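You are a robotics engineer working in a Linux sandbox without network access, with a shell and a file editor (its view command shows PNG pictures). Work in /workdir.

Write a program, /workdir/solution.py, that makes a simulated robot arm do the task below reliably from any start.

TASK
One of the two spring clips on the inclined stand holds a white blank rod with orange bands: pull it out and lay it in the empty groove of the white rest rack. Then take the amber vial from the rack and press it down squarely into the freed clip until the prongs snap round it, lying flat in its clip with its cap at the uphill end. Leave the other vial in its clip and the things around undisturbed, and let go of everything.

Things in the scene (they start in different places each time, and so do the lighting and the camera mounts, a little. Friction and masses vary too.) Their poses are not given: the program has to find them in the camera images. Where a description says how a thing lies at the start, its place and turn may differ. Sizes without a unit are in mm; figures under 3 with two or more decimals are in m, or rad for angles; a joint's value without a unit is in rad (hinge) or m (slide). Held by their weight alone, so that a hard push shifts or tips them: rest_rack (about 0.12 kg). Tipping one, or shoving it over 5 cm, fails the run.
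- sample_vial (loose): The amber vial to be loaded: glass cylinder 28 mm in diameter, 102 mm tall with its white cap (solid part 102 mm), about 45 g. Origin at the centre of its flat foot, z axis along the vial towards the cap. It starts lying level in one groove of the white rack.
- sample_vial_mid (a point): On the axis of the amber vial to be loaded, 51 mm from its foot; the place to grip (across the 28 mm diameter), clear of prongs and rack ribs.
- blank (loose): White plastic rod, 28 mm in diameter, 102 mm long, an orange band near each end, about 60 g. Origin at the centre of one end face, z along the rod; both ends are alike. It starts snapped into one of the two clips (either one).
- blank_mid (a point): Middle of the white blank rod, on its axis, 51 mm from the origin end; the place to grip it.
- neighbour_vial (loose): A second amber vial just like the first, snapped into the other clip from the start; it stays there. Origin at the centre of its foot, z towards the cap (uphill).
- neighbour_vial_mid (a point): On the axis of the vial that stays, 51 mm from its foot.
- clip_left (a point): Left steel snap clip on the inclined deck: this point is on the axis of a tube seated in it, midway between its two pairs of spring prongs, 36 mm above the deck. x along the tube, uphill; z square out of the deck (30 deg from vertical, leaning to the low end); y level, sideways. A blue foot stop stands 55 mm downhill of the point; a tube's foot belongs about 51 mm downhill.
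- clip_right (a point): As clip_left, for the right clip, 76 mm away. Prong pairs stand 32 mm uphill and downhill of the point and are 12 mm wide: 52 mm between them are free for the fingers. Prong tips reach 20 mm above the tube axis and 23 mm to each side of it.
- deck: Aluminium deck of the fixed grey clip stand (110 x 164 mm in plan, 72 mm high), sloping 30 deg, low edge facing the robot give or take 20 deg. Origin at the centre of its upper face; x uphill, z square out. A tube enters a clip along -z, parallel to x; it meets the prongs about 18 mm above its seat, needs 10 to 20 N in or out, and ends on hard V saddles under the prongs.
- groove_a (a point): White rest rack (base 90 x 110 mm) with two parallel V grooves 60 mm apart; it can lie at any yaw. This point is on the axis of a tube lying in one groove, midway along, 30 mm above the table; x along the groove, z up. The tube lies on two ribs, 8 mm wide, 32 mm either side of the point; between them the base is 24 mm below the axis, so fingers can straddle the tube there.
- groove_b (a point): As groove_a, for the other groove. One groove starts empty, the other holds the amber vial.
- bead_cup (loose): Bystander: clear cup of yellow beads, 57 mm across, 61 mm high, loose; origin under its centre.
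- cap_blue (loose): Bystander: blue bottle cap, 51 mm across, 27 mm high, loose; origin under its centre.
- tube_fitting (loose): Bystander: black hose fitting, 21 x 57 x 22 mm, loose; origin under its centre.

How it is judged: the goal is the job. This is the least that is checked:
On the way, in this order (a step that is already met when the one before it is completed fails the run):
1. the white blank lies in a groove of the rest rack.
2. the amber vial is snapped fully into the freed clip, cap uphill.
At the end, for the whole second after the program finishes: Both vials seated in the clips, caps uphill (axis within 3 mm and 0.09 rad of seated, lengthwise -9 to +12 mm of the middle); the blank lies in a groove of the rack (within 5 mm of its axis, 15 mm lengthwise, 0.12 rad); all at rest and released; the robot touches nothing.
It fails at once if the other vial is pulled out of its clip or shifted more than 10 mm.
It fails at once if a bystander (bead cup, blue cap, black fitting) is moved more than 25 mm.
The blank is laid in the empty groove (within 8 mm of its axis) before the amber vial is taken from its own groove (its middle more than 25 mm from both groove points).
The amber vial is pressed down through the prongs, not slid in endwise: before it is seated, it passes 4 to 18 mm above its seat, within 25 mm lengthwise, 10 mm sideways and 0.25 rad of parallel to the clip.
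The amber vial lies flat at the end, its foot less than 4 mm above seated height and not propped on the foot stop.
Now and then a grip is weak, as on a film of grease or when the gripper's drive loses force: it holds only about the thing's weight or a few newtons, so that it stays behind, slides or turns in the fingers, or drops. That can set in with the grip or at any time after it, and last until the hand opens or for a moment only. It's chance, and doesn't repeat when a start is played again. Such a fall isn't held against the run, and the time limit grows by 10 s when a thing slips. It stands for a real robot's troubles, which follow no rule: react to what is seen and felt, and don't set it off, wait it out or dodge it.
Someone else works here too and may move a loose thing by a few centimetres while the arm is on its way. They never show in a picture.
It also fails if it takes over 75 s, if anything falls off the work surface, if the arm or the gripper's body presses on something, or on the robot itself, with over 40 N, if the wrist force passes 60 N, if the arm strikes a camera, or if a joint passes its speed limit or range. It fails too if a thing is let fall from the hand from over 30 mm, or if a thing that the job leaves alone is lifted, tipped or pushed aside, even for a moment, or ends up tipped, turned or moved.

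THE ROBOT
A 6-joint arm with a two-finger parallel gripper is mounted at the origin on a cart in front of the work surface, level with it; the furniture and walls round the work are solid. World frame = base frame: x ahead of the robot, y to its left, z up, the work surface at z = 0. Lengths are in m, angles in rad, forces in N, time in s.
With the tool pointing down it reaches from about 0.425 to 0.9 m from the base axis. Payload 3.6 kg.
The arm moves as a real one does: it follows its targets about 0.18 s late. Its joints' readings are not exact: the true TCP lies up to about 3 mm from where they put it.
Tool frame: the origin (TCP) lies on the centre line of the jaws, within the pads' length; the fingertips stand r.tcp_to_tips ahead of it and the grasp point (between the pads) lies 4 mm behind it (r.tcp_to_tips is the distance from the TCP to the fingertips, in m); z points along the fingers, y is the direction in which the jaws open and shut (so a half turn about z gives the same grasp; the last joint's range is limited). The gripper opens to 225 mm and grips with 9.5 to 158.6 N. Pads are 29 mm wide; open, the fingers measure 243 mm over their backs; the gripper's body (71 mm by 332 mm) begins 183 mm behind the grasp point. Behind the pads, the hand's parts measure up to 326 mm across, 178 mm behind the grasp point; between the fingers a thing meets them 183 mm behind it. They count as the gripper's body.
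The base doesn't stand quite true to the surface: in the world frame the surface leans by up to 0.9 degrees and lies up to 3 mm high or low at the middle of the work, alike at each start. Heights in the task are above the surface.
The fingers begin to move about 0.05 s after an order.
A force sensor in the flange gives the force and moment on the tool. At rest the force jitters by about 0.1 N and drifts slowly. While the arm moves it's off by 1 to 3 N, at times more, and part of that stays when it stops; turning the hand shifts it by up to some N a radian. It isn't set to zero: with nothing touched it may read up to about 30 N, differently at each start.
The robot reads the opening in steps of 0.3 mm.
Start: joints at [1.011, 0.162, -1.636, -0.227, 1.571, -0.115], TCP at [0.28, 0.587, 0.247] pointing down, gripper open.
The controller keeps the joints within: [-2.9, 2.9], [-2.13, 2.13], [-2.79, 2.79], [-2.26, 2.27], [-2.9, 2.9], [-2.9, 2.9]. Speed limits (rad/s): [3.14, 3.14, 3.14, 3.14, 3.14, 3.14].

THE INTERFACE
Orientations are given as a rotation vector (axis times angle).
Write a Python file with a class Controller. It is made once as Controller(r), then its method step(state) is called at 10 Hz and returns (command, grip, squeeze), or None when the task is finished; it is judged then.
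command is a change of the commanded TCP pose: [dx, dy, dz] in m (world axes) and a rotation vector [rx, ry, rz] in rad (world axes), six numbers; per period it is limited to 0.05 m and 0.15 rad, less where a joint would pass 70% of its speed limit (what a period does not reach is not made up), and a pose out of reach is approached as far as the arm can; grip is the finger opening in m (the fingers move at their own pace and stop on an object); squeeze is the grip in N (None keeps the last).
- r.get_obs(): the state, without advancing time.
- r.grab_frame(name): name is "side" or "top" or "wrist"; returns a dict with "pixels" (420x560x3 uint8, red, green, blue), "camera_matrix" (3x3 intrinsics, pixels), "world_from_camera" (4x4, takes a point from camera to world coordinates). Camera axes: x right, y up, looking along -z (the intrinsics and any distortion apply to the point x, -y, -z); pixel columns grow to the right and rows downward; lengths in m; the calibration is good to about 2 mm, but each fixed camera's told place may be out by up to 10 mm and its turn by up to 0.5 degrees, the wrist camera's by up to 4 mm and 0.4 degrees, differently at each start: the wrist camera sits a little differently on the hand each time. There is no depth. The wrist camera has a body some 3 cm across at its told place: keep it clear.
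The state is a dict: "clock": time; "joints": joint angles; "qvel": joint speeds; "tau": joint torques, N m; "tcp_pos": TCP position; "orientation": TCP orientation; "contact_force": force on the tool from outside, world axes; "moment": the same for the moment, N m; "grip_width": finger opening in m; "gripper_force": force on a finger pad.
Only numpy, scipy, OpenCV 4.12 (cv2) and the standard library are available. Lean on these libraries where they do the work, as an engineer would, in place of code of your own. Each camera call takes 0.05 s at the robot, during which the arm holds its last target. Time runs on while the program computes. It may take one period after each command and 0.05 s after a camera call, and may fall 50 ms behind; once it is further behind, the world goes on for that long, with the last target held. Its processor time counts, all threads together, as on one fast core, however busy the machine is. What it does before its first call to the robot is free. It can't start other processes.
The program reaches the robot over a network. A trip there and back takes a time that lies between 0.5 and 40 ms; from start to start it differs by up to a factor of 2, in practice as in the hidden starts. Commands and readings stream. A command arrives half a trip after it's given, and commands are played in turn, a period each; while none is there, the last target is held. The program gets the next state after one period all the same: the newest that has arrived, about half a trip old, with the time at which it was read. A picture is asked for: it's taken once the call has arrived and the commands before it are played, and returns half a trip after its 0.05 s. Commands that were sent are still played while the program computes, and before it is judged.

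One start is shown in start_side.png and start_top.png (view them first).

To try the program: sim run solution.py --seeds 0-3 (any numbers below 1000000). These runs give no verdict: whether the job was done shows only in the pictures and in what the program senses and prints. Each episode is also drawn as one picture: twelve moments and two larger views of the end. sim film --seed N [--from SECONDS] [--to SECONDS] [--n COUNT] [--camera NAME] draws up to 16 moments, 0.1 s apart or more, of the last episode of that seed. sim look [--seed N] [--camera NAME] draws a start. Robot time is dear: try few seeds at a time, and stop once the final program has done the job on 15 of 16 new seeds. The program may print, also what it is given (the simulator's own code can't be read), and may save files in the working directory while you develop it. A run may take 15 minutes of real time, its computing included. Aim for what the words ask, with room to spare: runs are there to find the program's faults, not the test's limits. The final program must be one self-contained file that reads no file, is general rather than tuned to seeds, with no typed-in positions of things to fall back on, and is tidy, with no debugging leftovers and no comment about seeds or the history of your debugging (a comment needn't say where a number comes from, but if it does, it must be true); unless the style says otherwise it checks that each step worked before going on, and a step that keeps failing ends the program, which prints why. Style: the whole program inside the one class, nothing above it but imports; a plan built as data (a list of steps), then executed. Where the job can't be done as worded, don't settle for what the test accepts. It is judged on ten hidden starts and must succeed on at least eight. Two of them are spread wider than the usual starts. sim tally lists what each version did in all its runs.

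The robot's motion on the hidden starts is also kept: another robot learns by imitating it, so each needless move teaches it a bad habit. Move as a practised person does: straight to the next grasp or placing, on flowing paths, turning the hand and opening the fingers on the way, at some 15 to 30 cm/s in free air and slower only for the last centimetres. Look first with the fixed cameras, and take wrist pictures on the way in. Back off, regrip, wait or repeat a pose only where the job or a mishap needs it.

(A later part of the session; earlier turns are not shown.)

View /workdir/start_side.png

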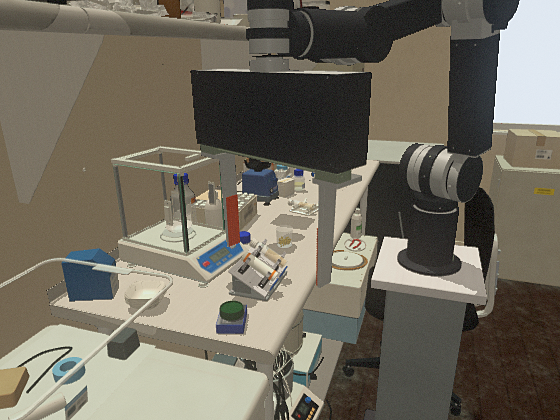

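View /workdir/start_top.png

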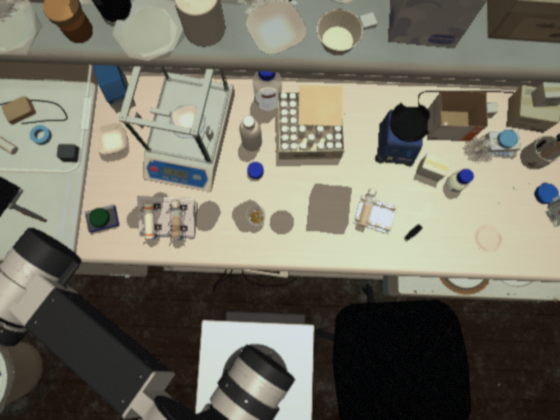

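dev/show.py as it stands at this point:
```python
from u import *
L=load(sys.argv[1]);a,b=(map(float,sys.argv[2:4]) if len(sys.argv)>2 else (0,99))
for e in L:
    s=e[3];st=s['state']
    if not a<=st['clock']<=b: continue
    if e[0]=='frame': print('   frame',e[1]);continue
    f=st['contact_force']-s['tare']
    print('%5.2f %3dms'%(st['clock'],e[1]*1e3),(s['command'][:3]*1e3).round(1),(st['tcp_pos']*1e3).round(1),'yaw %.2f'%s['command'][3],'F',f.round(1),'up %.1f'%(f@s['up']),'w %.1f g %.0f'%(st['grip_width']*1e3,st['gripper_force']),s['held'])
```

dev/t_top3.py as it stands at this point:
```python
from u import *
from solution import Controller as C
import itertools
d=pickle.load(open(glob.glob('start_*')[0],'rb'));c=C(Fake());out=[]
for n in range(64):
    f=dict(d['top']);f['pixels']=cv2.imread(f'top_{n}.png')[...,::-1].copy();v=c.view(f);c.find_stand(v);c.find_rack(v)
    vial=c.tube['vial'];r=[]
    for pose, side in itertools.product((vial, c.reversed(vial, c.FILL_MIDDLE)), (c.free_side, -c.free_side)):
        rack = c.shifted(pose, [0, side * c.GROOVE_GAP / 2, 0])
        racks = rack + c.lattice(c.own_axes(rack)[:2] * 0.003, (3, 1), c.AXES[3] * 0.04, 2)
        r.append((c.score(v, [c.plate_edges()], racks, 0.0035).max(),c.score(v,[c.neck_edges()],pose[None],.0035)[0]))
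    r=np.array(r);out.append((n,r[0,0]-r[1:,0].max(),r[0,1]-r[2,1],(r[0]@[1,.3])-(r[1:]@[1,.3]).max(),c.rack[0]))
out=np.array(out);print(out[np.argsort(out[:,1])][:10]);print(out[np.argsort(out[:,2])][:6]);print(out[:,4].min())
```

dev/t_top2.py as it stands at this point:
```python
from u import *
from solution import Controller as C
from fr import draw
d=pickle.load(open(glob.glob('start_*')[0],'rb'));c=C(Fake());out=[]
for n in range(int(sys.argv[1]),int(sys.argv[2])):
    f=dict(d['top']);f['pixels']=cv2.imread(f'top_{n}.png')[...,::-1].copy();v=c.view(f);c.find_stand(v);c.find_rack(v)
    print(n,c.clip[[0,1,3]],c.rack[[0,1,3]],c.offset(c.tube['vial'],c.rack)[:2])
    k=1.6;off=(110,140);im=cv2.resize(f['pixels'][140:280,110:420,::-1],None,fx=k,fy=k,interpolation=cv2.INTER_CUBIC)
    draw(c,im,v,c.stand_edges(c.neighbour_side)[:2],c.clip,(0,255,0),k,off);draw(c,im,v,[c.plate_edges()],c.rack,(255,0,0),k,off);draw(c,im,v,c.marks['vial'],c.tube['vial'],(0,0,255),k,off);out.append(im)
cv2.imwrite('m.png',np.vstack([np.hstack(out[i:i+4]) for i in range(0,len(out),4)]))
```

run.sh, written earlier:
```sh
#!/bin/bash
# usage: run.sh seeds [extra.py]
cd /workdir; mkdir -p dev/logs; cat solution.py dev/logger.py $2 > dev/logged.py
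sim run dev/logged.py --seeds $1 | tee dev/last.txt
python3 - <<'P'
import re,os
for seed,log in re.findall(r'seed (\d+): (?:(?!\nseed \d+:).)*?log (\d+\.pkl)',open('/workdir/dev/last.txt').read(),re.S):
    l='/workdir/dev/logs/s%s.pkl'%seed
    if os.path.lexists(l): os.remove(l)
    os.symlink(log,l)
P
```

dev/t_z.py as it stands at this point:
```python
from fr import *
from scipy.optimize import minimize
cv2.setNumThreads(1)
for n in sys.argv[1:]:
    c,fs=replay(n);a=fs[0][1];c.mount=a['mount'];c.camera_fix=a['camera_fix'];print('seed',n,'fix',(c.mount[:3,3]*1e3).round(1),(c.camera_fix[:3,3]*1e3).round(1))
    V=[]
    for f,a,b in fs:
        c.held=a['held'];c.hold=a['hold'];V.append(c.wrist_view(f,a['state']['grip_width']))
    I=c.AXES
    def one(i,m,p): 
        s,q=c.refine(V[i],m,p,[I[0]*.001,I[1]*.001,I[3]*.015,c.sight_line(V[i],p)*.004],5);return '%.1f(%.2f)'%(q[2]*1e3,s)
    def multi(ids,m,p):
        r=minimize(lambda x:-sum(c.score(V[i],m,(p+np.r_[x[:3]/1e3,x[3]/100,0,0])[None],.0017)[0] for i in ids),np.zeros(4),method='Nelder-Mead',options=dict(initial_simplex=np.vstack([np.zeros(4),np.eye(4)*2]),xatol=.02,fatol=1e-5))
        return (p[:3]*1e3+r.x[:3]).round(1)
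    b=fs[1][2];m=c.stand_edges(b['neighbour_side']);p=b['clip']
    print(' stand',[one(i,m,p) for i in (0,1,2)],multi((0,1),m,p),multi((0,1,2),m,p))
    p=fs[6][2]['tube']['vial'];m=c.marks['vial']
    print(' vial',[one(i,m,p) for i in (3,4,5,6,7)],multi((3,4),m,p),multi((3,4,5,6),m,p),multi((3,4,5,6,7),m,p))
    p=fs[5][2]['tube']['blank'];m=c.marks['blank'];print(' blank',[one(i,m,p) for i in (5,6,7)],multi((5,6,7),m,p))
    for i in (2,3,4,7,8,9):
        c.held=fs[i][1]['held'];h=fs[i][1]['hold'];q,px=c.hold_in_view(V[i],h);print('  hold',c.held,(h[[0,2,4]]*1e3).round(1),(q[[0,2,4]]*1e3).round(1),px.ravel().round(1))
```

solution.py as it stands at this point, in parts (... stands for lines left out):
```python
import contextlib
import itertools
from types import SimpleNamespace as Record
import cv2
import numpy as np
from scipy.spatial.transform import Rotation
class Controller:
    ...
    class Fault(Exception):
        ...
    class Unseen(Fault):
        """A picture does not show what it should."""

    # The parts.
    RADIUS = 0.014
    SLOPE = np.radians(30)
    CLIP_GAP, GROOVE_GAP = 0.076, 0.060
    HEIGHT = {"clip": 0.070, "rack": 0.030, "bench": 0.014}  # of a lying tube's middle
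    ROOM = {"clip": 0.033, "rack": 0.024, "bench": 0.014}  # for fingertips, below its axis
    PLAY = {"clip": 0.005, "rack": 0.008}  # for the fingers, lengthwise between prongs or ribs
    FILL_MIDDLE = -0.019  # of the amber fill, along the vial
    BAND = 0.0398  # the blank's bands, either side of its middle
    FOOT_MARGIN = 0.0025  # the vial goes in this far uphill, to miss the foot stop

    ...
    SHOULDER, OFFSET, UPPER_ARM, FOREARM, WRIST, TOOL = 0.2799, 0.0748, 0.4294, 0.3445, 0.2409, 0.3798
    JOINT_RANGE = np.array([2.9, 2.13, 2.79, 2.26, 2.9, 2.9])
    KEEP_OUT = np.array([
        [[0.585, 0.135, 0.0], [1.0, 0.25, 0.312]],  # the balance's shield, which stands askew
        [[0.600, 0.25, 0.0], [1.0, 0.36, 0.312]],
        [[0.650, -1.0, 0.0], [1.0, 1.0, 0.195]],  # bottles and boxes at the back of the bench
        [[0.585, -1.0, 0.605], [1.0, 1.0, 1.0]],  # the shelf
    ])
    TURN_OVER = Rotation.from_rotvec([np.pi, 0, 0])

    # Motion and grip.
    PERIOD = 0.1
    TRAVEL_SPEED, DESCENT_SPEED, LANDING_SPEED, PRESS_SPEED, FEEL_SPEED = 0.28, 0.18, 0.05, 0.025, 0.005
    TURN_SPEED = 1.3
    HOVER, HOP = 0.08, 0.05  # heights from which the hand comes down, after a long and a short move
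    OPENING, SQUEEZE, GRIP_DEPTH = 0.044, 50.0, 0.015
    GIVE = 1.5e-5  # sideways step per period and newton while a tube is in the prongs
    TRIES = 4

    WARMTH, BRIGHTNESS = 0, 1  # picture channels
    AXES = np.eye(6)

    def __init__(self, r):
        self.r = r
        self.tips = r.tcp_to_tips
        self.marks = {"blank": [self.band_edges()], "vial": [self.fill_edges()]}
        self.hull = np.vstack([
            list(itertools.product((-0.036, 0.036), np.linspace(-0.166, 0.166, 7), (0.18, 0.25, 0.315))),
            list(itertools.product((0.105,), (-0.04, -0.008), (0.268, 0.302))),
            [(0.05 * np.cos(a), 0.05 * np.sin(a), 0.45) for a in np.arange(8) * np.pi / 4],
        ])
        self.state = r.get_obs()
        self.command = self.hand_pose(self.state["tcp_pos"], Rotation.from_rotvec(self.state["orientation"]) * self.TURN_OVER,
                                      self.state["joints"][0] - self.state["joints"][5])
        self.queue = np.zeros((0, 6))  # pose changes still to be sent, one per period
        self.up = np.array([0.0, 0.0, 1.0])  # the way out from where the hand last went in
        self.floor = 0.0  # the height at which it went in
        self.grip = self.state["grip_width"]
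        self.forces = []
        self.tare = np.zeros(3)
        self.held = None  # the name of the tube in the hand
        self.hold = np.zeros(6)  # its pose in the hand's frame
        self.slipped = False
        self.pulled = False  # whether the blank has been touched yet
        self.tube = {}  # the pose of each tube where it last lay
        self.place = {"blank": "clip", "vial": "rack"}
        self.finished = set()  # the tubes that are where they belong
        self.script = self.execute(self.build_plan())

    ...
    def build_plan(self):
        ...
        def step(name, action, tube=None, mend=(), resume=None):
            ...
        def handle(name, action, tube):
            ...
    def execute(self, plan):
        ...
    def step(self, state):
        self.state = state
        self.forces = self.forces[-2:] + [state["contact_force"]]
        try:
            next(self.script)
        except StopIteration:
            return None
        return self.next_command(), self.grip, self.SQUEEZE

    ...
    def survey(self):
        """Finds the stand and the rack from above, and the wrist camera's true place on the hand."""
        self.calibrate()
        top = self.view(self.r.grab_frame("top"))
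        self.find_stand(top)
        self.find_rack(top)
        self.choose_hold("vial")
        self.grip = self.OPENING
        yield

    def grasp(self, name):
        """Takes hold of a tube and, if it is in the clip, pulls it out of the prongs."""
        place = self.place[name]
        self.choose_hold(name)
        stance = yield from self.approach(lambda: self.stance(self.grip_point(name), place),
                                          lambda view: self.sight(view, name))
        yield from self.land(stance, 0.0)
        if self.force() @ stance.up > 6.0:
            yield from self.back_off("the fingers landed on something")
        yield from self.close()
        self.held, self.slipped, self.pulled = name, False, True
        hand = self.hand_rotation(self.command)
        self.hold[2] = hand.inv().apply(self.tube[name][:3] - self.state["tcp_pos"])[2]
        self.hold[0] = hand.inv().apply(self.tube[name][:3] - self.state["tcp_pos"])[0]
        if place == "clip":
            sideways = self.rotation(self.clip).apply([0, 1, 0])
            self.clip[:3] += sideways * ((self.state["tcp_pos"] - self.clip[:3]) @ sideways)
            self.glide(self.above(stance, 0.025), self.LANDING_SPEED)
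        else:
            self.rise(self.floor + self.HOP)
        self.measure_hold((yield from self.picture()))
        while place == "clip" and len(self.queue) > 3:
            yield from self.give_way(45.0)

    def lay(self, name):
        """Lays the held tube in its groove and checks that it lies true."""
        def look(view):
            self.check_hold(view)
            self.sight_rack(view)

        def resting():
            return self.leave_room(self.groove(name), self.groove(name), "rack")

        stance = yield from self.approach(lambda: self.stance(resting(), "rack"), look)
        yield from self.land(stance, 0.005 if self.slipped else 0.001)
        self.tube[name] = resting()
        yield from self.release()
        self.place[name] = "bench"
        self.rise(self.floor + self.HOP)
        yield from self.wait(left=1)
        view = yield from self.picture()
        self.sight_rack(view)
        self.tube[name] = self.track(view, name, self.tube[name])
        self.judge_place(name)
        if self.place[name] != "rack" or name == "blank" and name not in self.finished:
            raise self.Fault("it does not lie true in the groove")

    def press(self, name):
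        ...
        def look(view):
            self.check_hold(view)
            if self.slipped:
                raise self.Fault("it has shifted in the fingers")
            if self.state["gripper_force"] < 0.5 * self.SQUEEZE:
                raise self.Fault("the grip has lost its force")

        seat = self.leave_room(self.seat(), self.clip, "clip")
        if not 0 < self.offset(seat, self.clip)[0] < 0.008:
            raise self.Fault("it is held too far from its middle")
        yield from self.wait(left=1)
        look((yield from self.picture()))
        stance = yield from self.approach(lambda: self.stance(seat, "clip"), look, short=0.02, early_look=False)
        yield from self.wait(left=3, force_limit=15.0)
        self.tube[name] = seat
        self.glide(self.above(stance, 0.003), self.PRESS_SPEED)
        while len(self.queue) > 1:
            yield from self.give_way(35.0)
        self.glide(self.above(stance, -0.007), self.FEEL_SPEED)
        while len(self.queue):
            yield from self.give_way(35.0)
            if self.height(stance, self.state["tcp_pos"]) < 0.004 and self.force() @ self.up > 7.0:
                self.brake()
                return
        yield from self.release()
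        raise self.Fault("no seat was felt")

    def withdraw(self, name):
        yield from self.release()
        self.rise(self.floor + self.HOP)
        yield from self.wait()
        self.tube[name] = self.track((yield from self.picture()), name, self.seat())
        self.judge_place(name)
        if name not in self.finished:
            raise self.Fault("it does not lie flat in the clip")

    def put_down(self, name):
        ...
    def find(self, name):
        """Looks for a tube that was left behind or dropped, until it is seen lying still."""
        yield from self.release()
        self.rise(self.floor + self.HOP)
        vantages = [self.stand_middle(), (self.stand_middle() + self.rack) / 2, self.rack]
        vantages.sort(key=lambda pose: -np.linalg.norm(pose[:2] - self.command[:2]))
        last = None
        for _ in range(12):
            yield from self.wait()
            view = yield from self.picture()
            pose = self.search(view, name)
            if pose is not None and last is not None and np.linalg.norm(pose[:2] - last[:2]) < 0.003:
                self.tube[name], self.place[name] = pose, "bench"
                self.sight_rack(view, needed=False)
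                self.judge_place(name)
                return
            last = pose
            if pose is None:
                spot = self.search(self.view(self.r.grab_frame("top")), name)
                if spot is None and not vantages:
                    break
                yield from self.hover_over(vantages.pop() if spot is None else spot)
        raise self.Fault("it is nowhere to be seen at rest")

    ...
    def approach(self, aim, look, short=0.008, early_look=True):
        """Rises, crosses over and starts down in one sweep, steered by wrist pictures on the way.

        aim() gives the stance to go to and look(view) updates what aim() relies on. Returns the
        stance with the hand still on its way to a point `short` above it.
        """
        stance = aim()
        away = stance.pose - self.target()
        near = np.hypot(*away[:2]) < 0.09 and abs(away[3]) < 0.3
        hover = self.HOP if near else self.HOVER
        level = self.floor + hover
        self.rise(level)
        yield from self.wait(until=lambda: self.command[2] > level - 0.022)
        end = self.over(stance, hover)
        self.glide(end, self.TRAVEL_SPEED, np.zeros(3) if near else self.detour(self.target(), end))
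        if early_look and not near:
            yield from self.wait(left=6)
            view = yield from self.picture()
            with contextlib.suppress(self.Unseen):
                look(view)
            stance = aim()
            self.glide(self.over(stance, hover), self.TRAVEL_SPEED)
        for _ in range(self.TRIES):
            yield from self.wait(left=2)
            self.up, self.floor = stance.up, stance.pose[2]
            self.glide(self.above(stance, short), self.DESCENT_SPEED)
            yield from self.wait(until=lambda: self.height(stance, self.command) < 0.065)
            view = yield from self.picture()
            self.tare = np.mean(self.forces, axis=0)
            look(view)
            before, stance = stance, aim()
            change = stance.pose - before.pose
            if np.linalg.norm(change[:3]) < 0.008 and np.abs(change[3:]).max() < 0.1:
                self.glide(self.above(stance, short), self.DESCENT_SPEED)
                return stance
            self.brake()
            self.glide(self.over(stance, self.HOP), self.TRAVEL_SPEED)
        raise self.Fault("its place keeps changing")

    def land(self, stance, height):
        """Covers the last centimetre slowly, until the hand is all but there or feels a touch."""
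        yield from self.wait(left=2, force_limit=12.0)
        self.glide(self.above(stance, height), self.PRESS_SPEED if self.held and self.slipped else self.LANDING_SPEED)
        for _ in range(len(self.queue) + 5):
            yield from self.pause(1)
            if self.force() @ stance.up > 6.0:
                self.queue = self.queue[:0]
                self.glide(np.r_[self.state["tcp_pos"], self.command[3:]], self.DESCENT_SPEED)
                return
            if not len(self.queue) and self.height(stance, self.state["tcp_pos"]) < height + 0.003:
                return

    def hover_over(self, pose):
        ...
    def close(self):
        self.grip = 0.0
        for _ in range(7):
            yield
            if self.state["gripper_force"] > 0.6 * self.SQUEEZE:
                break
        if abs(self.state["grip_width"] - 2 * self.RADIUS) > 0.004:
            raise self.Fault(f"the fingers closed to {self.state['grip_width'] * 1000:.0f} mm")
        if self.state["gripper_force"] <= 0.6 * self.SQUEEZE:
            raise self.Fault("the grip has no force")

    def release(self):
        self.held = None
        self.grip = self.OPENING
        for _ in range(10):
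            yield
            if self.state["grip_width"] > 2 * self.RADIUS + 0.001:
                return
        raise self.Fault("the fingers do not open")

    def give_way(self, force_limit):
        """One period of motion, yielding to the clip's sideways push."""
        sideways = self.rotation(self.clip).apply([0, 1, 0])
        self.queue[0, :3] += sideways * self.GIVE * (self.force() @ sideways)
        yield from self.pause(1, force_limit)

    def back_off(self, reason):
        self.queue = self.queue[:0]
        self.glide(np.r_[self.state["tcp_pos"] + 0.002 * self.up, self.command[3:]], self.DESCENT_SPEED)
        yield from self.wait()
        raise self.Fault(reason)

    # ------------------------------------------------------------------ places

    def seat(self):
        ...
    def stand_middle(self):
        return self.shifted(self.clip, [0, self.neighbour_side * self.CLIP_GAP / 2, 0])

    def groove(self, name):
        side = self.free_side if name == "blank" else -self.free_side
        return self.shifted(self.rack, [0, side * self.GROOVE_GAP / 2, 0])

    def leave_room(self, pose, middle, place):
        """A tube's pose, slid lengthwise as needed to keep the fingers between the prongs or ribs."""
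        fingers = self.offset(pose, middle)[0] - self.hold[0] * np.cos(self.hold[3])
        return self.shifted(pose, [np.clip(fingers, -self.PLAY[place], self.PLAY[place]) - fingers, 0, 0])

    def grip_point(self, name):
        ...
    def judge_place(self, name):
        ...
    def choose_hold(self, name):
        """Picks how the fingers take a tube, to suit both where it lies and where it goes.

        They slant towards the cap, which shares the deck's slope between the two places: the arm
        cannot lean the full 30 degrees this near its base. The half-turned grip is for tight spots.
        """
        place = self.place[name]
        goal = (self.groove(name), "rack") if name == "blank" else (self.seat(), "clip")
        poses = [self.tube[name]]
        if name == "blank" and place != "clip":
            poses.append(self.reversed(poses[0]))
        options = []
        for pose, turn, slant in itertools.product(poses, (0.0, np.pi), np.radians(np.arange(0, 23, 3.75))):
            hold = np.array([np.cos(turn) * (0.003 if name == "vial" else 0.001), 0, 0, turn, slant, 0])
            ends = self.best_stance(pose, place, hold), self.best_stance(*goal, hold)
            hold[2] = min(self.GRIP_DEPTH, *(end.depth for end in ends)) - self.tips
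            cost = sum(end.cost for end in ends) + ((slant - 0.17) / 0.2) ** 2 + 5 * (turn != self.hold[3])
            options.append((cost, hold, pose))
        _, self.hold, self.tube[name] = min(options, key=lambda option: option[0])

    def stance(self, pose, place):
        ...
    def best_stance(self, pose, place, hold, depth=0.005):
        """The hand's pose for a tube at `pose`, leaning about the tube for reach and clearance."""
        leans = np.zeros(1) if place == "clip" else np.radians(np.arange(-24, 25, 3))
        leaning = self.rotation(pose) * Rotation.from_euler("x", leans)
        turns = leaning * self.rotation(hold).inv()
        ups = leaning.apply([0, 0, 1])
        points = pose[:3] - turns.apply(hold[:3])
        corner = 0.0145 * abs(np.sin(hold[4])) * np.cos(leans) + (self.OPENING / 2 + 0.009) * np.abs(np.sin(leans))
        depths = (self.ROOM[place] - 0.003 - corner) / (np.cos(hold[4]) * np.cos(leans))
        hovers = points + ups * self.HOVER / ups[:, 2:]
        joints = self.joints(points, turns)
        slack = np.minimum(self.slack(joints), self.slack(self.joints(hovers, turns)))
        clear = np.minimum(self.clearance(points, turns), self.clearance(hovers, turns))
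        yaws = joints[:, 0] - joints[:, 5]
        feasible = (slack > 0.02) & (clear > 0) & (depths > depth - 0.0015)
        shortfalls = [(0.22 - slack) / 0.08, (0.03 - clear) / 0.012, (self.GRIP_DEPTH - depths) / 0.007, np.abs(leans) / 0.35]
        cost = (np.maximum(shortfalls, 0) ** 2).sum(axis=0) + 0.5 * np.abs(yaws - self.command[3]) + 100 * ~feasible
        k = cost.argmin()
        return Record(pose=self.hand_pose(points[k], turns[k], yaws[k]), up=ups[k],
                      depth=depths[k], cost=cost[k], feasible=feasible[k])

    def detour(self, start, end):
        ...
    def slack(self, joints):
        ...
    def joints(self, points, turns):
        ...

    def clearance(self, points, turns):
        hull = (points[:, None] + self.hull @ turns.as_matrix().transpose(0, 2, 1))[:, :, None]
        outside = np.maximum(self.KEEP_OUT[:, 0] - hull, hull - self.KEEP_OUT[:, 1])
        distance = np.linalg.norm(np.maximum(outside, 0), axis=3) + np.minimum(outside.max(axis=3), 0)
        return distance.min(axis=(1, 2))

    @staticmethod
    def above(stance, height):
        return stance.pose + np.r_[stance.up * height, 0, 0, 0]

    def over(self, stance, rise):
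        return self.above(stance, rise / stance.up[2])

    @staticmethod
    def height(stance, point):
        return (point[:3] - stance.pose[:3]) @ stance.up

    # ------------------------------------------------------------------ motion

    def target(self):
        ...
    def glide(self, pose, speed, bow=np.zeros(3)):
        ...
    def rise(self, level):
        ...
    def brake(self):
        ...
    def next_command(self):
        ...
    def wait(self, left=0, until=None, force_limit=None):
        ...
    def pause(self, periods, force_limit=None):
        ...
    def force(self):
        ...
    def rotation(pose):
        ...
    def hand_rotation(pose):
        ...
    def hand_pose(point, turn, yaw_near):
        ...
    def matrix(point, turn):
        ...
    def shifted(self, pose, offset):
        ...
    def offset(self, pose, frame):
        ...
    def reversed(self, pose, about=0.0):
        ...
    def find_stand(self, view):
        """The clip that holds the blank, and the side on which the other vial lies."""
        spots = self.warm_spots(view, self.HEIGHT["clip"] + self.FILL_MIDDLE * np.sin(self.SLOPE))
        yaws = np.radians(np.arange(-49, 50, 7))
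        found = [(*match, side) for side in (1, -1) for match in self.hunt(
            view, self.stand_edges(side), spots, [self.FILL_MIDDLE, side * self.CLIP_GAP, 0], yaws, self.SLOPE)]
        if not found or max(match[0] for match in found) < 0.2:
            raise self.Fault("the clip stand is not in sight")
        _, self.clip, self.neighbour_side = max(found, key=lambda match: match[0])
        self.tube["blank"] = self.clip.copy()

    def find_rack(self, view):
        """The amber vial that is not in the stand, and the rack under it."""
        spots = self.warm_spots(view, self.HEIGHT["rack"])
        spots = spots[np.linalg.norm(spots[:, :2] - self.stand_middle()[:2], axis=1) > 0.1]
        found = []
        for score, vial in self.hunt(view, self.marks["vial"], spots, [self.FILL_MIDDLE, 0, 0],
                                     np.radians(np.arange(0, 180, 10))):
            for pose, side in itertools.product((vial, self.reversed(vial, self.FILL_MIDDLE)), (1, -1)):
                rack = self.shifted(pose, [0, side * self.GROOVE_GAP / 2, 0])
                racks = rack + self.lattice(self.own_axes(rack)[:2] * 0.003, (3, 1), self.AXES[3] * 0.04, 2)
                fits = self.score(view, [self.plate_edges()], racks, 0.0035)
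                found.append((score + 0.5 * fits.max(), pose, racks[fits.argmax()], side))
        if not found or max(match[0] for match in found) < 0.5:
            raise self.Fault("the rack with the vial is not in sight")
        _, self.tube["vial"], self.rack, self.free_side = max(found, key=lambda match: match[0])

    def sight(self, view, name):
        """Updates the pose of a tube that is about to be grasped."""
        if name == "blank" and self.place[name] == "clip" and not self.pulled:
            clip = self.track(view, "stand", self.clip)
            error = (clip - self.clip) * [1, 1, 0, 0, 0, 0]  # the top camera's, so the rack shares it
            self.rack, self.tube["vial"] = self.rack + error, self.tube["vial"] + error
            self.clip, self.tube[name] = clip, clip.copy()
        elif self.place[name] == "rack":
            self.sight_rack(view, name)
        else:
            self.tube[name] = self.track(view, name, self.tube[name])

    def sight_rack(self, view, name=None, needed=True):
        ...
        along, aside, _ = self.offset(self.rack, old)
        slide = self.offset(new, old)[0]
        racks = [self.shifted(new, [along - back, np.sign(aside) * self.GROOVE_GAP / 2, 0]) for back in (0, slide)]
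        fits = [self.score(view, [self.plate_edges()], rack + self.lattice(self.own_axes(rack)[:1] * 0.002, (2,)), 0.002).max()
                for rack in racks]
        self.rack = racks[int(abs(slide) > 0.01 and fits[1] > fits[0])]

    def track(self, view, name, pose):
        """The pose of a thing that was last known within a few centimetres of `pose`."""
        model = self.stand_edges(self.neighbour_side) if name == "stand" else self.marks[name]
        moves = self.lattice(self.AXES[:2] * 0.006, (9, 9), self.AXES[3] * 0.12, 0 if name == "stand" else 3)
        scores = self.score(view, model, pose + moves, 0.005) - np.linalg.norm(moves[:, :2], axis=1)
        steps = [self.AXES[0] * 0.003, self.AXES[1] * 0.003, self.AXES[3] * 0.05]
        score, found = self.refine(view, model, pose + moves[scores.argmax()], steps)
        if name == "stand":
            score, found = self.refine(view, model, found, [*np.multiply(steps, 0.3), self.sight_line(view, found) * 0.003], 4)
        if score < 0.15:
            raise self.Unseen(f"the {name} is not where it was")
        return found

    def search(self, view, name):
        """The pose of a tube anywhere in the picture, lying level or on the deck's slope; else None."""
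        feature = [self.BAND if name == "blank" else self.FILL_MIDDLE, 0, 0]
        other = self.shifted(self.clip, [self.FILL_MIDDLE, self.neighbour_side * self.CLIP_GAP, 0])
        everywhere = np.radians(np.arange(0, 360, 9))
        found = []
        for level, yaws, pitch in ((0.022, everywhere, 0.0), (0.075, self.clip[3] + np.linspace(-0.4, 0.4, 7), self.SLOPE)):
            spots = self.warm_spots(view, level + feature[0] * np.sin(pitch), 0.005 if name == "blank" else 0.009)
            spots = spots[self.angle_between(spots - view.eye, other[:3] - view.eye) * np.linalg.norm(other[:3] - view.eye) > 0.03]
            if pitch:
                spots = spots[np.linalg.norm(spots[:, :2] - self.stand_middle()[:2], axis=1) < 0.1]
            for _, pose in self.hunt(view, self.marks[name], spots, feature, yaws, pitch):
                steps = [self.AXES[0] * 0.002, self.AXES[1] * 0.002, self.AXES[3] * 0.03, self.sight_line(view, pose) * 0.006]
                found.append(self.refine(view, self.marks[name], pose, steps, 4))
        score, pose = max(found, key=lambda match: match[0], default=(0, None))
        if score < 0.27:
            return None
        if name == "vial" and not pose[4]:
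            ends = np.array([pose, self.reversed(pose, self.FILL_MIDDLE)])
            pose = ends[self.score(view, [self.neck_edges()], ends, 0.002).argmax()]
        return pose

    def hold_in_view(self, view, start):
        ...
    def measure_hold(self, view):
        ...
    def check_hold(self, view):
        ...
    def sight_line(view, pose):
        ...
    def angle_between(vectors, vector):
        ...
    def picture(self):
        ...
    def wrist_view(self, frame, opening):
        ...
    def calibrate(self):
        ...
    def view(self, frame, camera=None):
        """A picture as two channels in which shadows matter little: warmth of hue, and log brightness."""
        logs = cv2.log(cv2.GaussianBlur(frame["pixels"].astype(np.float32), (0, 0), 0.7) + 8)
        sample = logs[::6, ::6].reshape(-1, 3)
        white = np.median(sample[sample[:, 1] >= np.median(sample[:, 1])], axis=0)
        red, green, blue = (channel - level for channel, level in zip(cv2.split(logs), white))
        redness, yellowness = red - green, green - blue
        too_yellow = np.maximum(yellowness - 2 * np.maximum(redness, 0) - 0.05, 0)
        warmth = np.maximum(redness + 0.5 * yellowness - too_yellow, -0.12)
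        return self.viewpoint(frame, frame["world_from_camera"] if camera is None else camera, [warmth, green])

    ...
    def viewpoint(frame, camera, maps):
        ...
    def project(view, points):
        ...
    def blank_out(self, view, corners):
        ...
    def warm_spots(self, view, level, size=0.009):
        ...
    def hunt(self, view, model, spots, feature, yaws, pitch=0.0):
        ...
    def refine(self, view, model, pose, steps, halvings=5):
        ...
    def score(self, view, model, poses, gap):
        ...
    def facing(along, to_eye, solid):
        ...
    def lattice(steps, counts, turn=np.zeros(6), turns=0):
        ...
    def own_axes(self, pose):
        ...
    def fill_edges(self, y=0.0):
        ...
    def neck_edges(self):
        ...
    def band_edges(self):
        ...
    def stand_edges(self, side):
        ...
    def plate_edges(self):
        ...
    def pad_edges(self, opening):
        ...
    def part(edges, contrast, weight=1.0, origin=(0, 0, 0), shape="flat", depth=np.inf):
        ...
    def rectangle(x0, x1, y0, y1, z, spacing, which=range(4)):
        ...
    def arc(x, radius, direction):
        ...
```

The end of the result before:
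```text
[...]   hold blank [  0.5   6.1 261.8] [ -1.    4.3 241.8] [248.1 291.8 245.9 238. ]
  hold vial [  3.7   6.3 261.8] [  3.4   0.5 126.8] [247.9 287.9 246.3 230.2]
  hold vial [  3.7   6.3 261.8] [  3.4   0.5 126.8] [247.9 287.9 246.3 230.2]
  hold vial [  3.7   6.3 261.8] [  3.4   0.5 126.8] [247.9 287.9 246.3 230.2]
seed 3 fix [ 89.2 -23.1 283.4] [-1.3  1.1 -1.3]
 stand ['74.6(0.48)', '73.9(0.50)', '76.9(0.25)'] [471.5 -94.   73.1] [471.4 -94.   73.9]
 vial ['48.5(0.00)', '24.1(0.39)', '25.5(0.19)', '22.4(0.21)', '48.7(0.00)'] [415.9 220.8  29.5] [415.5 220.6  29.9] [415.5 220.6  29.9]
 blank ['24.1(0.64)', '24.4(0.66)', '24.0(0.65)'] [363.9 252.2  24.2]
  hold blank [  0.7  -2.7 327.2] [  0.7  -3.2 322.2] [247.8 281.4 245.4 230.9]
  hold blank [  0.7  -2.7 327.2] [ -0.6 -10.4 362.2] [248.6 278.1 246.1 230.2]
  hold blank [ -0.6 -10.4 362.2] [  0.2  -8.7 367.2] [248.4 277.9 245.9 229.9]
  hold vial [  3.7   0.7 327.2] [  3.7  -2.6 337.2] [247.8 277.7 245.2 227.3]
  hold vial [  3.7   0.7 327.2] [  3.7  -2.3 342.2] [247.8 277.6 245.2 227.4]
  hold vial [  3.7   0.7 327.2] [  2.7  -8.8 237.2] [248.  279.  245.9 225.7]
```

```bash
cd /workdir/dev; python3 fr.py 3 | head -3; python3 show.py 3 5.9 6.4; python3 -c "
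import cv2;i=cv2.imread('m.png');cv2.imwrite('m.png',i[:1296])"
```

View /workdir/dev/m.png

```text
3.25 clip [ 0.4719 -0.0928  0.075   0.0675] rack [0.3894 0.2435 0.03   4.1538] vial [0.4148 0.2276 0.03   4.1538] blank [ 0.4719 -0.0928  0.075   0.0675]
4.12 clip [ 0.4709 -0.0942  0.0739  0.0644] rack [0.3884 0.2421 0.03   4.1538] vial [0.4138 0.2262 0.03   4.1538] blank [ 0.4709 -0.0942  0.0739  0.0644]
5.28 clip [ 0.471  -0.095   0.0739  0.0644] rack [0.3884 0.2421 0.03   4.1538] vial [0.4138 0.2262 0.03   4.1538] blank [ 0.4709 -0.0942  0.0739  0.0644]
 5.94   0ms [452.  -95.7 105.9] [459.7 -93.   82.9] yaw 0.06 F [  3.4 -13.9  -4.1] up -4.8 w 27.1 g 50 blank
 6.04   0ms [444.3 -96.3 119.3] [456.4 -93.1  87.4] yaw 0.06 F [ -0.1 -11.    0.2] up 0.6 w 27.1 g 50 blank
 6.14   0ms [435.7 -96.8 134.2] [451.8 -92.1  93.7] yaw 0.06 F [ 0.7  0.2 -3.4] up -3.3 w 27.1 g 50 blank
 6.24   2ms [428.4 -97.3 147. ] [445.9 -91.8 103.5] yaw 0.06 F [-0.5  1.4 -2.5] up -1.9 w 27.1 g 50 blank
 6.34  10ms [424.  -96.6 154.4] [439.1 -92.6 116.3] yaw 0.06 F [-0.2  1.  -2.7] up -2.2 w 27.1 g 50 blank
```

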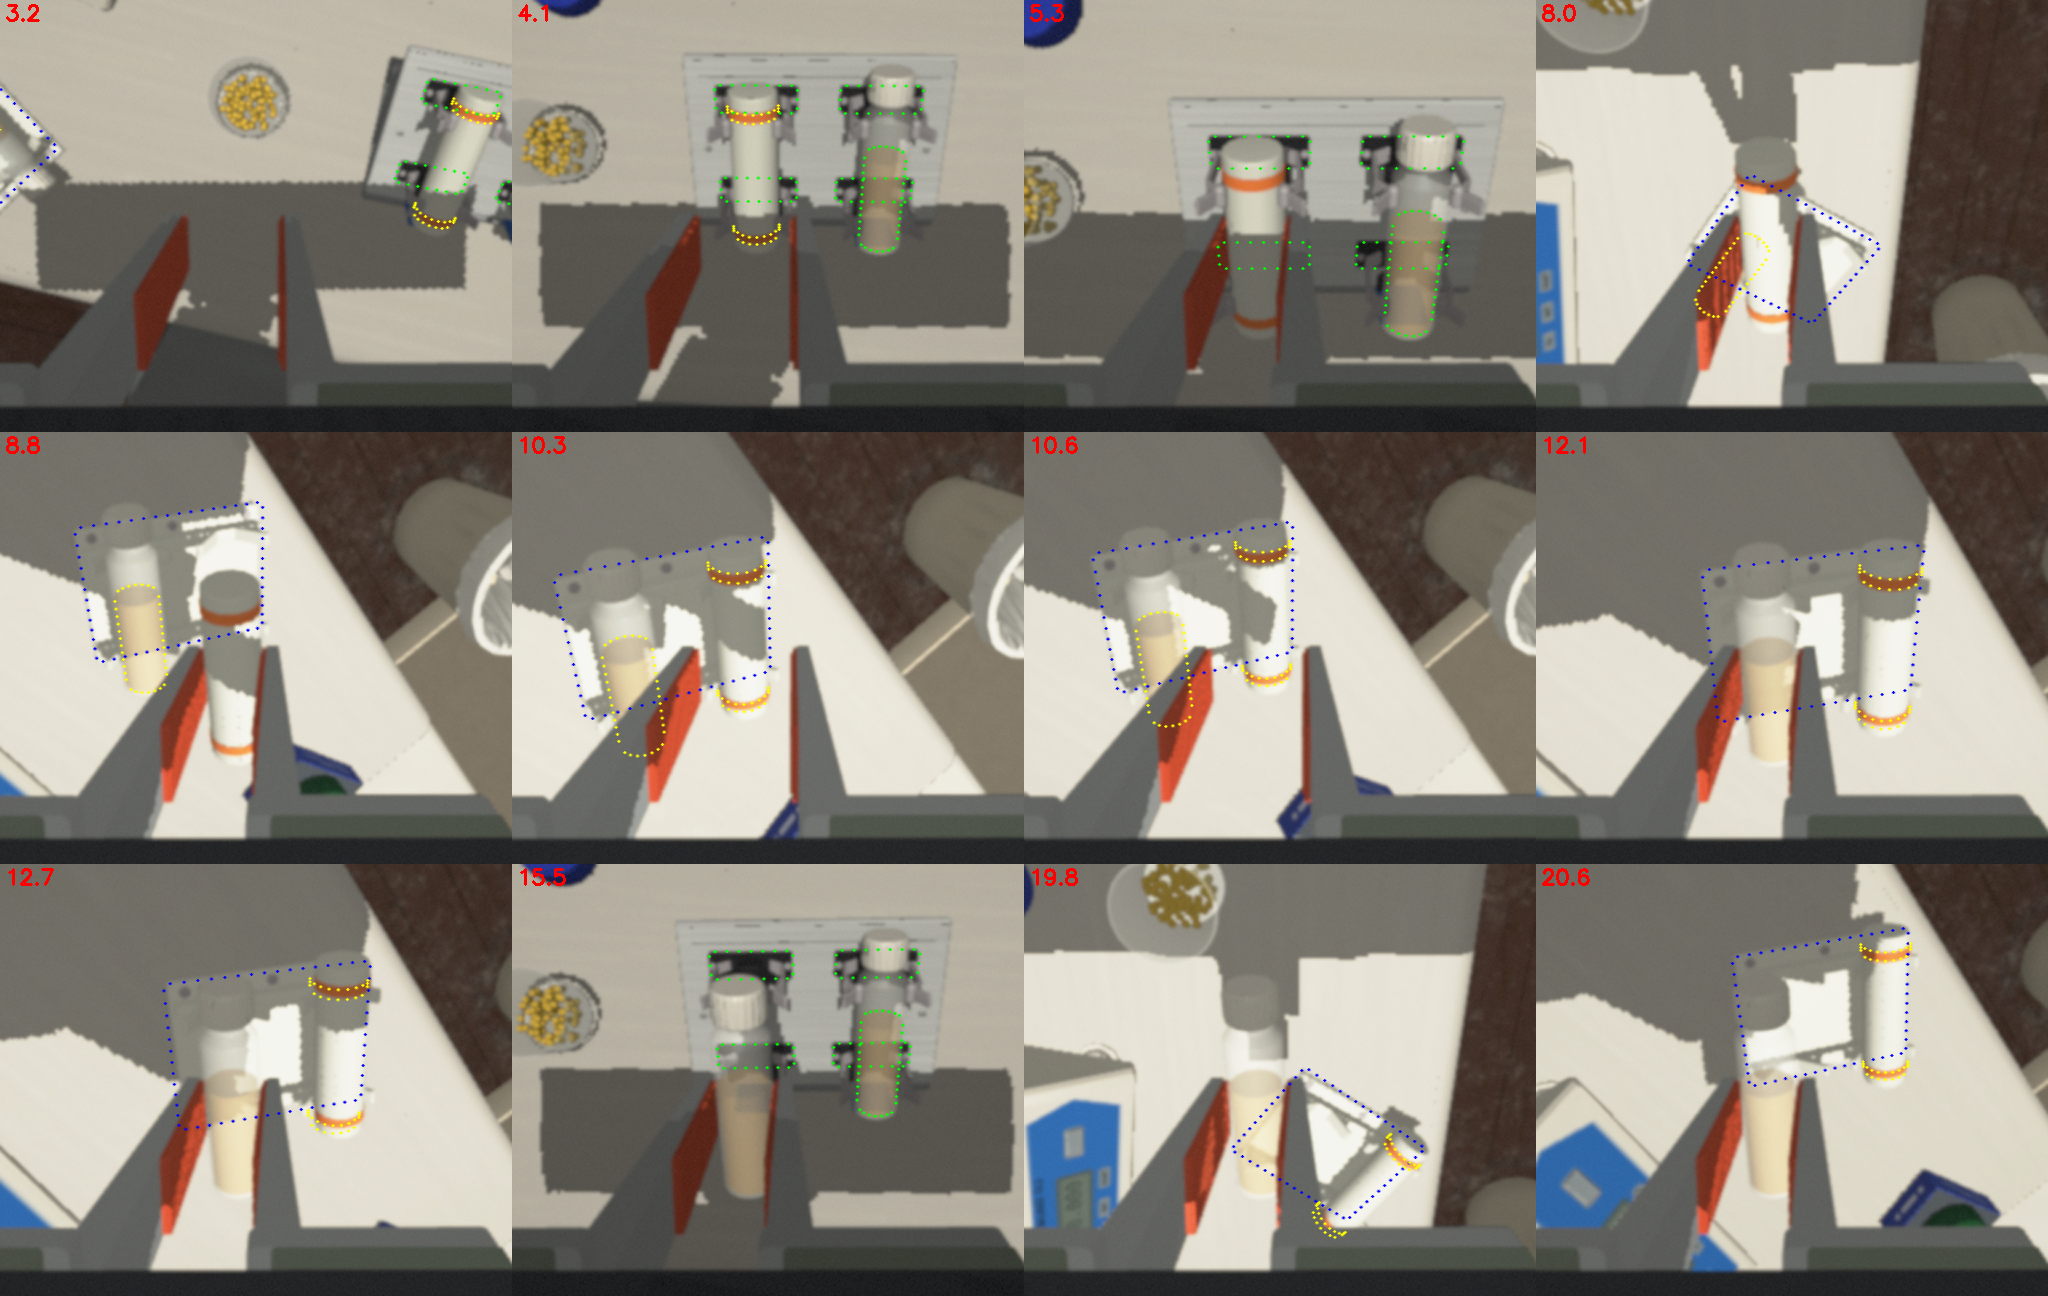

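```bash
cd /workdir; cat > dev/ed.py <<'E'
s=open('/workdir/solution.py').read()
def rep(a,b,n=1):
    global s
    assert s.count(a)==n,(s.count(a),a)
    s=s.replace(a,b)
def between(a,b,new):
    global s
    i=s.index(a);j=s.index(b,i);s=s[:i]+new+s[j:]
def save(): open('/workdir/solution.py','w').write(s)
E
cd dev; python3 - <<'E'
from ed import *
rep('HEIGHT = {"clip": 0.070, "rack": 0.030, "bench": 0.014}  # of a lying tube\'s middle','HEIGHT = {"clip": 0.073, "rack": 0.030, "bench": 0.014}  # of a lying tube\'s middle, above the bench\n    BENCH_LEVEL, BENCH_LEAN = -0.0018, -0.0125  # its z at y = 0 and per metre of y, measured')
rep("TRAVEL_SPEED, DESCENT_SPEED, LANDING_SPEED, PRESS_SPEED, FEEL_SPEED = 0.28, 0.18, 0.05, 0.025, 0.005","TRAVEL_SPEED, DESCENT_SPEED, LANDING_SPEED, PRESS_SPEED, FEEL_SPEED = 0.28, 0.18, 0.05, 0.03, 0.008")
rep("    OPENING, SQUEEZE, GRIP_DEPTH = 0.044, 50.0, 0.015\n",'''    OPENING = {"clip": 0.052, "rack": 0.046, "bench": 0.046}
    FIRM, LIGHT = 50.0, 9.5  # the light squeeze limits the force with which a tube can be set down
    GRIP_DEPTH = 0.015  # of a tube's axis behind the fingertips
''')
rep("        self.r = r\n","        cv2.setNumThreads(1)\n        self.r = r\n")
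rep('self.grip = self.state["grip_width"]\n','self.grip, self.squeeze = self.state["grip_width"], self.FIRM\n')
rep("self.grip, self.SQUEEZE","self.grip, self.squeeze")
rep('''        self.choose_hold("vial")
        self.grip = self.OPENING
''','''        self.choose_hold("vial")
''')
rep('''        self.choose_hold(name)
        stance''','''        self.choose_hold(name)
        self.grip = self.OPENING[place]
        stance''')
rep('''        hand = self.hand_rotation(self.command)
        self.hold[2] = hand.inv().apply(self.tube[name][:3] - self.state["tcp_pos"])[2]
        self.hold[0] = hand.inv().apply(self.tube[name][:3] - self.state["tcp_pos"])[0]
''','''        self.hold[:3] = self.hand_rotation(self.command).inv().apply(self.tube[name][:3] - self.state["tcp_pos"]) * [1, 0, 1]
''')
rep('''            self.glide(self.above(stance, 0.025), self.LANDING_SPEED)
        else:
            self.rise(self.floor + self.HOP)
        self.measure_hold((yield from self.picture()))
        while place == "clip" and len(self.queue) > 3:
            yield from self.give_way(45.0)
''','''        self.glide(self.above(stance, 0.025 if place == "clip" else 0.008), self.LANDING_SPEED)
        self.measure_hold((yield from self.picture()))
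        while len(self.queue) > 2:
            yield from self.give_way(40.0) if place == "clip" else self.pause(1)
''')
rep('''        yield from self.land(stance, 0.005 if self.slipped else 0.001)
        self.tube[name] = resting()
        yield from self.release()
''','''        self.squeeze = self.LIGHT
        yield from self.land(stance, 0.003 if self.slipped else 0.0)
        self.tube[name] = resting()
        yield from self.release("rack")
''')
rep('''        self.sight_rack(view)
        self.tube[name] = self.track(view, name, self.tube[name])
        self.judge_place(name)
        if self.place[name] != "rack" or name == "blank" and name not in self.finished:
            raise self.Fault("it does not lie true in the groove")
''','''        self.sight_rack(view, needed=False)
        self.tube[name] = self.track(view, name, self.tube[name], gauge=name == "blank")
        self.judge_place(name)
        if self.place[name] != "rack" or name == "blank" and name not in self.finished:
            raise self.Fault("it does not lie true in the groove")
        self.rack[2] = self.tube["vial"][2] = (self.rack[2] + self.tube[name][2]) / 2
''')
rep("< 0.5 * self.SQUEEZE:","< 0.5 * self.FIRM:")
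between("        yield from self.wait(left=1)\n        look((yield","    def withdraw",'''        self.rise(self.floor + self.HOVER)
        yield from self.wait(left=4)
        look((yield from self.picture()))
        stance = yield from self.approach(lambda: self.stance(seat, "clip"), look, short=0.03, early_look=False)
        yield from self.wait(left=1, force_limit=15.0)
        self.tube[name] = seat
        self.glide(self.above(stance, 0.001), self.PRESS_SPEED)
        peak, snapped, feeling = 0.0, False, False
        while len(self.queue):
            yield from self.give_way(35.0)
            push, height = self.force() @ self.up, self.height(stance, self.state["tcp_pos"])
            if snapped and push > 5.0 and height < 0.005:
                return self.stop_here()
            peak = max(peak, push)
            snapped = snapped or height < 0.014 and push < min(0.5 * peak, peak - 3.0)
            if snapped or height < 0.005:
                self.squeeze = self.LIGHT
            if len(self.queue) == 1 and not feeling:
                feeling = True
                self.glide(self.above(stance, -0.006), self.FEEL_SPEED)
        yield from self.release("clip")
        raise self.Fault("no seat was felt" if snapped else "the prongs did not snap")

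''')
rep('''    def withdraw(self, name):
        yield from self.release()''','''    def withdraw(self, name):
        yield from self.release("clip")''')
rep('''        yield from self.release()
        self.rise(self.floor + self.HOP)
        vantages''','''        yield from self.release("bench")
        self.rise(self.floor + self.HOP)
        vantages''')
rep('''            yield from self.wait(left=2)
            self.up, self.floor''','''            yield from self.wait(left=1 if near else 2)
            self.up, self.floor''')
rep('''self.height(stance, self.command) < 0.065)''','''self.height(stance, self.command) < (0.045 if near else 0.065))''')
rep('''                self.queue = self.queue[:0]
                self.glide(np.r_[self.state["tcp_pos"], self.command[3:]], self.DESCENT_SPEED)
                return
''','''                return self.stop_here()
''')
rep('''        self.grip = 0.0
''','''        self.grip, self.squeeze = 0.0, self.FIRM
''')
rep("0.6 * self.SQUEEZE","0.6 * self.FIRM",2)
rep('''    def release(self):
        self.held = None
        self.grip = self.OPENING
''','''    def release(self, place):
        self.held = None
        self.grip = self.OPENING[place]
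''')
rep('''    def back_off(self, reason):
        self.queue = self.queue[:0]
        self.glide(np.r_[self.state["tcp_pos"] + 0.002 * self.up, self.command[3:]], self.DESCENT_SPEED)
''','''    def stop_here(self, height=0.0):
        """Drops the queued motion and takes the target back at once to where the hand has got to."""
        ahead = (self.state["tcp_pos"] - self.command[:3]) @ self.up + height
        self.queue = np.array([np.r_[self.up * max(ahead, 0.0), 0, 0, 0]])

    def back_off(self, reason):
        self.stop_here(0.002)
''')
rep("(self.OPENING / 2 + 0.009)","(self.OPENING[place] / 2 + 0.009)")
rep("(self.GRIP_DEPTH - depths) / 0.007","(self.GRIP_DEPTH - depths) / 0.004")
rep("+ 5 * (turn != self.hold[3])","+ 4 * (turn != self.hold[3])")
rep('''        _, self.clip, self.neighbour_side = max(found, key=lambda match: match[0])
''','''        _, clip, self.neighbour_side = max(found, key=lambda match: match[0])
        self.clip = self.settled(clip, "clip")
''')
rep('''        _, self.tube["vial"], self.rack, self.free_side = max(found, key=lambda match: match[0])
''','''        _, vial, rack, self.free_side = max(found, key=lambda match: match[0])
        self.tube["vial"], self.rack = self.settled(vial, "rack"), self.settled(rack, "rack")
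''')
rep("    def leave_room(",'''    def settled(self, pose, place):
        """The pose at the height at which a tube lies in such a place."""
        return np.r_[pose[:2], self.HEIGHT[place] + self.BENCH_LEVEL + self.BENCH_LEAN * pose[1], pose[3:]]

    def leave_room(''')
rep('''            clip = self.track(view, "stand", self.clip)
''','''            clip = self.track(view, "stand", self.clip, gauge=True)
''')
between("    def track(self","    def search",'''    def track(self, view, name, pose, gauge=False):
        """The pose of a thing last known within a few centimetres of `pose`; `gauge` measures its height too."""
        model = self.stand_edges(self.neighbour_side) if name == "stand" else self.marks[name]
        moves = self.lattice(self.AXES[:2] * 0.006, (9, 9), self.AXES[3] * 0.12, 0 if name == "stand" else 3)
        scores = self.score(view, model, pose + moves, 0.005) - np.linalg.norm(moves[:, :2], axis=1)
        steps = self.AXES[[0, 1, 3]] * [[0.003], [0.003], [0.05]]
        score, found = self.refine(view, model, pose + moves[scores.argmax()], steps)
        if gauge:
            score, gauged = self.refine(view, model, found, [*steps * 0.3, self.sight_line(view, found) * 0.003], 4)
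            found = (found + gauged) / 2 if name == "stand" else gauged
        shown = self.share_shown(view, model, found)
        if shown < 0.4 or score < 0.27 * shown:
            raise self.Unseen(f"the {name} is not where it was")
        return found

''')
rep("    @staticmethod\n    def facing(",'''    def share_shown(self, view, model, pose):
        """The share of a model that falls in the picture and is not hidden by the hand."""
        points = np.vstack([part.points + part.origin for part in model])
        pixels = np.float32(self.project(view, pose[:3] + self.rotation(pose).apply(points)))
        return np.isfinite(cv2.remap(view.maps[0], pixels[None], None, cv2.INTER_NEAREST, borderValue=np.nan)).mean()

    @staticmethod
    def facing(''')
rep("np.maximum(redness, 0) - 0.05, 0)","np.maximum(redness, 0) - 0.1, 0)")
save()
E
python3 t_top3.py | tail -1; python3 t_top2.py 0 28 | awk '{print $1,$6,$7,$8}' | tr '\n' ' '; python3 t_plan.py | tail -12
cat > x1.py <<'E'

_L = Controller
class Controller(_L):
    n=0
    def press(s,name):
        s.n+=1
        if s.n>1:
            yield from _L.press(s,name)
            return
        seat=s.seat()
        st=yield from s.approach(lambda: s.stance(seat,"clip"), lambda v:0, short=0.03, early_look=False)
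        yield from s.wait()
        s.glide(s.above(st,0.017),0.02); yield from s.wait(); yield from s.pause(3)
        s.tube[name]=seat
        yield from s.release("clip")
        for k in range(3):
            yield from s.pause(3); yield from s.picture()
        raise s.Fault("test: left on the prongs")
    def withdraw(s,name):
        s.squeeze=s.LIGHT
        t=s.target(); s.glide(t-np.r_[s.up*.002,0,0,0],.002); yield from s.wait(force_limit=40); yield from s.pause(3)
        yield from _L.withdraw(s,name)
E
cd ..; dev/run.sh 1 dev/x1.py
```

```text
0.3636049504840562
0 ] [ 0.506 1 [0.4435 0.2565 5.7646] 2 [ 0.5746 -0.189 3 [0.4114 0.2438 4.1938] 4 [ 0.5376 -0.2218 5 [0.3874 0.2542 3.5007] 6 [ 0.5587 -0.1695 7 [0.4201 0.2985 2.0419] 8 0.4839 -0.1648 5.5851] 9 [0.4992 0.2806 2.536 10 [ 0.4975 -0.1295 11 [ 0.4699 -0.1702 12 [0.4285 0.2538 3.8622] 13 [0.4852 0.3401 3.2746] 14 [0.4179 0.2559 1.3438] 15 ] [ 0.5379 16 [0.4592 0.3165 2.2164] 17 [ 0.5196 -0.1105 18 [0.4395 0.3075 0.3791] 19 [0.4313 0.2966 0.2445] 20 ] [0.4133 0.2931 21 [ 0.4229 -0.1337 22 [0.4179 0.3102 2.1119] 23 [ 0.5022 -0.0109 24 ] [0.4548 0.1635 25 [ 0.5502 -0.2898 26 0.4655 -0.0602 4.1763] 27 [0.4768 0.3625 4.3683] infeasible [ 0.4742 -0.1902  0.0387] [0.4681 0.1817 1.1627]
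infeasible [ 0.4605 -0.1028 -0.3456] [ 0.4599  0.3298 -1.3773]
path [ 0.4579 -0.2155 -0.3461] [ 0.4069  0.2334 -2.7126] [ 0.1282  0.1019 15.     15.      0.0052 24.      6.3951  0.0362  0.      0.      0.0559]
17
[[ 0.027  -0.0192  0.      0.      0.0052  0.      0.      0.0247  0.      0.      0.01  ]
 [ 0.1081  0.0164  3.75    7.5     0.0097  0.      0.      0.0306  0.      0.      0.03  ]
 [ 0.1474  0.0251 11.25   11.25    0.0122  3.      0.0017  0.034   0.      0.      0.03  ]
 [ 0.1867  0.0407 15.     15.      0.0144  6.      0.0086  0.0386  0.      0.      0.05  ]
 [ 0.2219  0.0657 18.75   18.75    0.015   9.      0.0165  0.0421  0.      0.      0.05  ]
 [ 0.2351  0.0779 18.75   18.75    0.015  12.      0.021   0.0462  0.      0.      0.05  ]
 [ 0.2632  0.0916 22.5    22.5     0.015  15.      0.0299  0.0544  0.      0.      0.0583]
 [ 0.3599  0.11   22.5    22.5     0.015  24.      6.3951  0.1433  3.1416  3.1416  0.0901]]
seed 1: ran (41.89 s, 0.22 s of it while the program computed)
  peaks (forces smoothed over 0.04 s; joint_speed as a share of its limit): {'wrist_N': 19.06, 'joint_speed': 0.36}
  printed:
    log 1799221097249.pkl
    18.9 s: could not press the vial into the clip: test: left on the prongs
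    26.1 s: could not press the vial into the clip: the grip has lost its force
    Done: the blank lies in the rack and the vial is seated in the clip.
seed 1 drawn, picture: /workdir/pics/film_7_1.png
1 run
```

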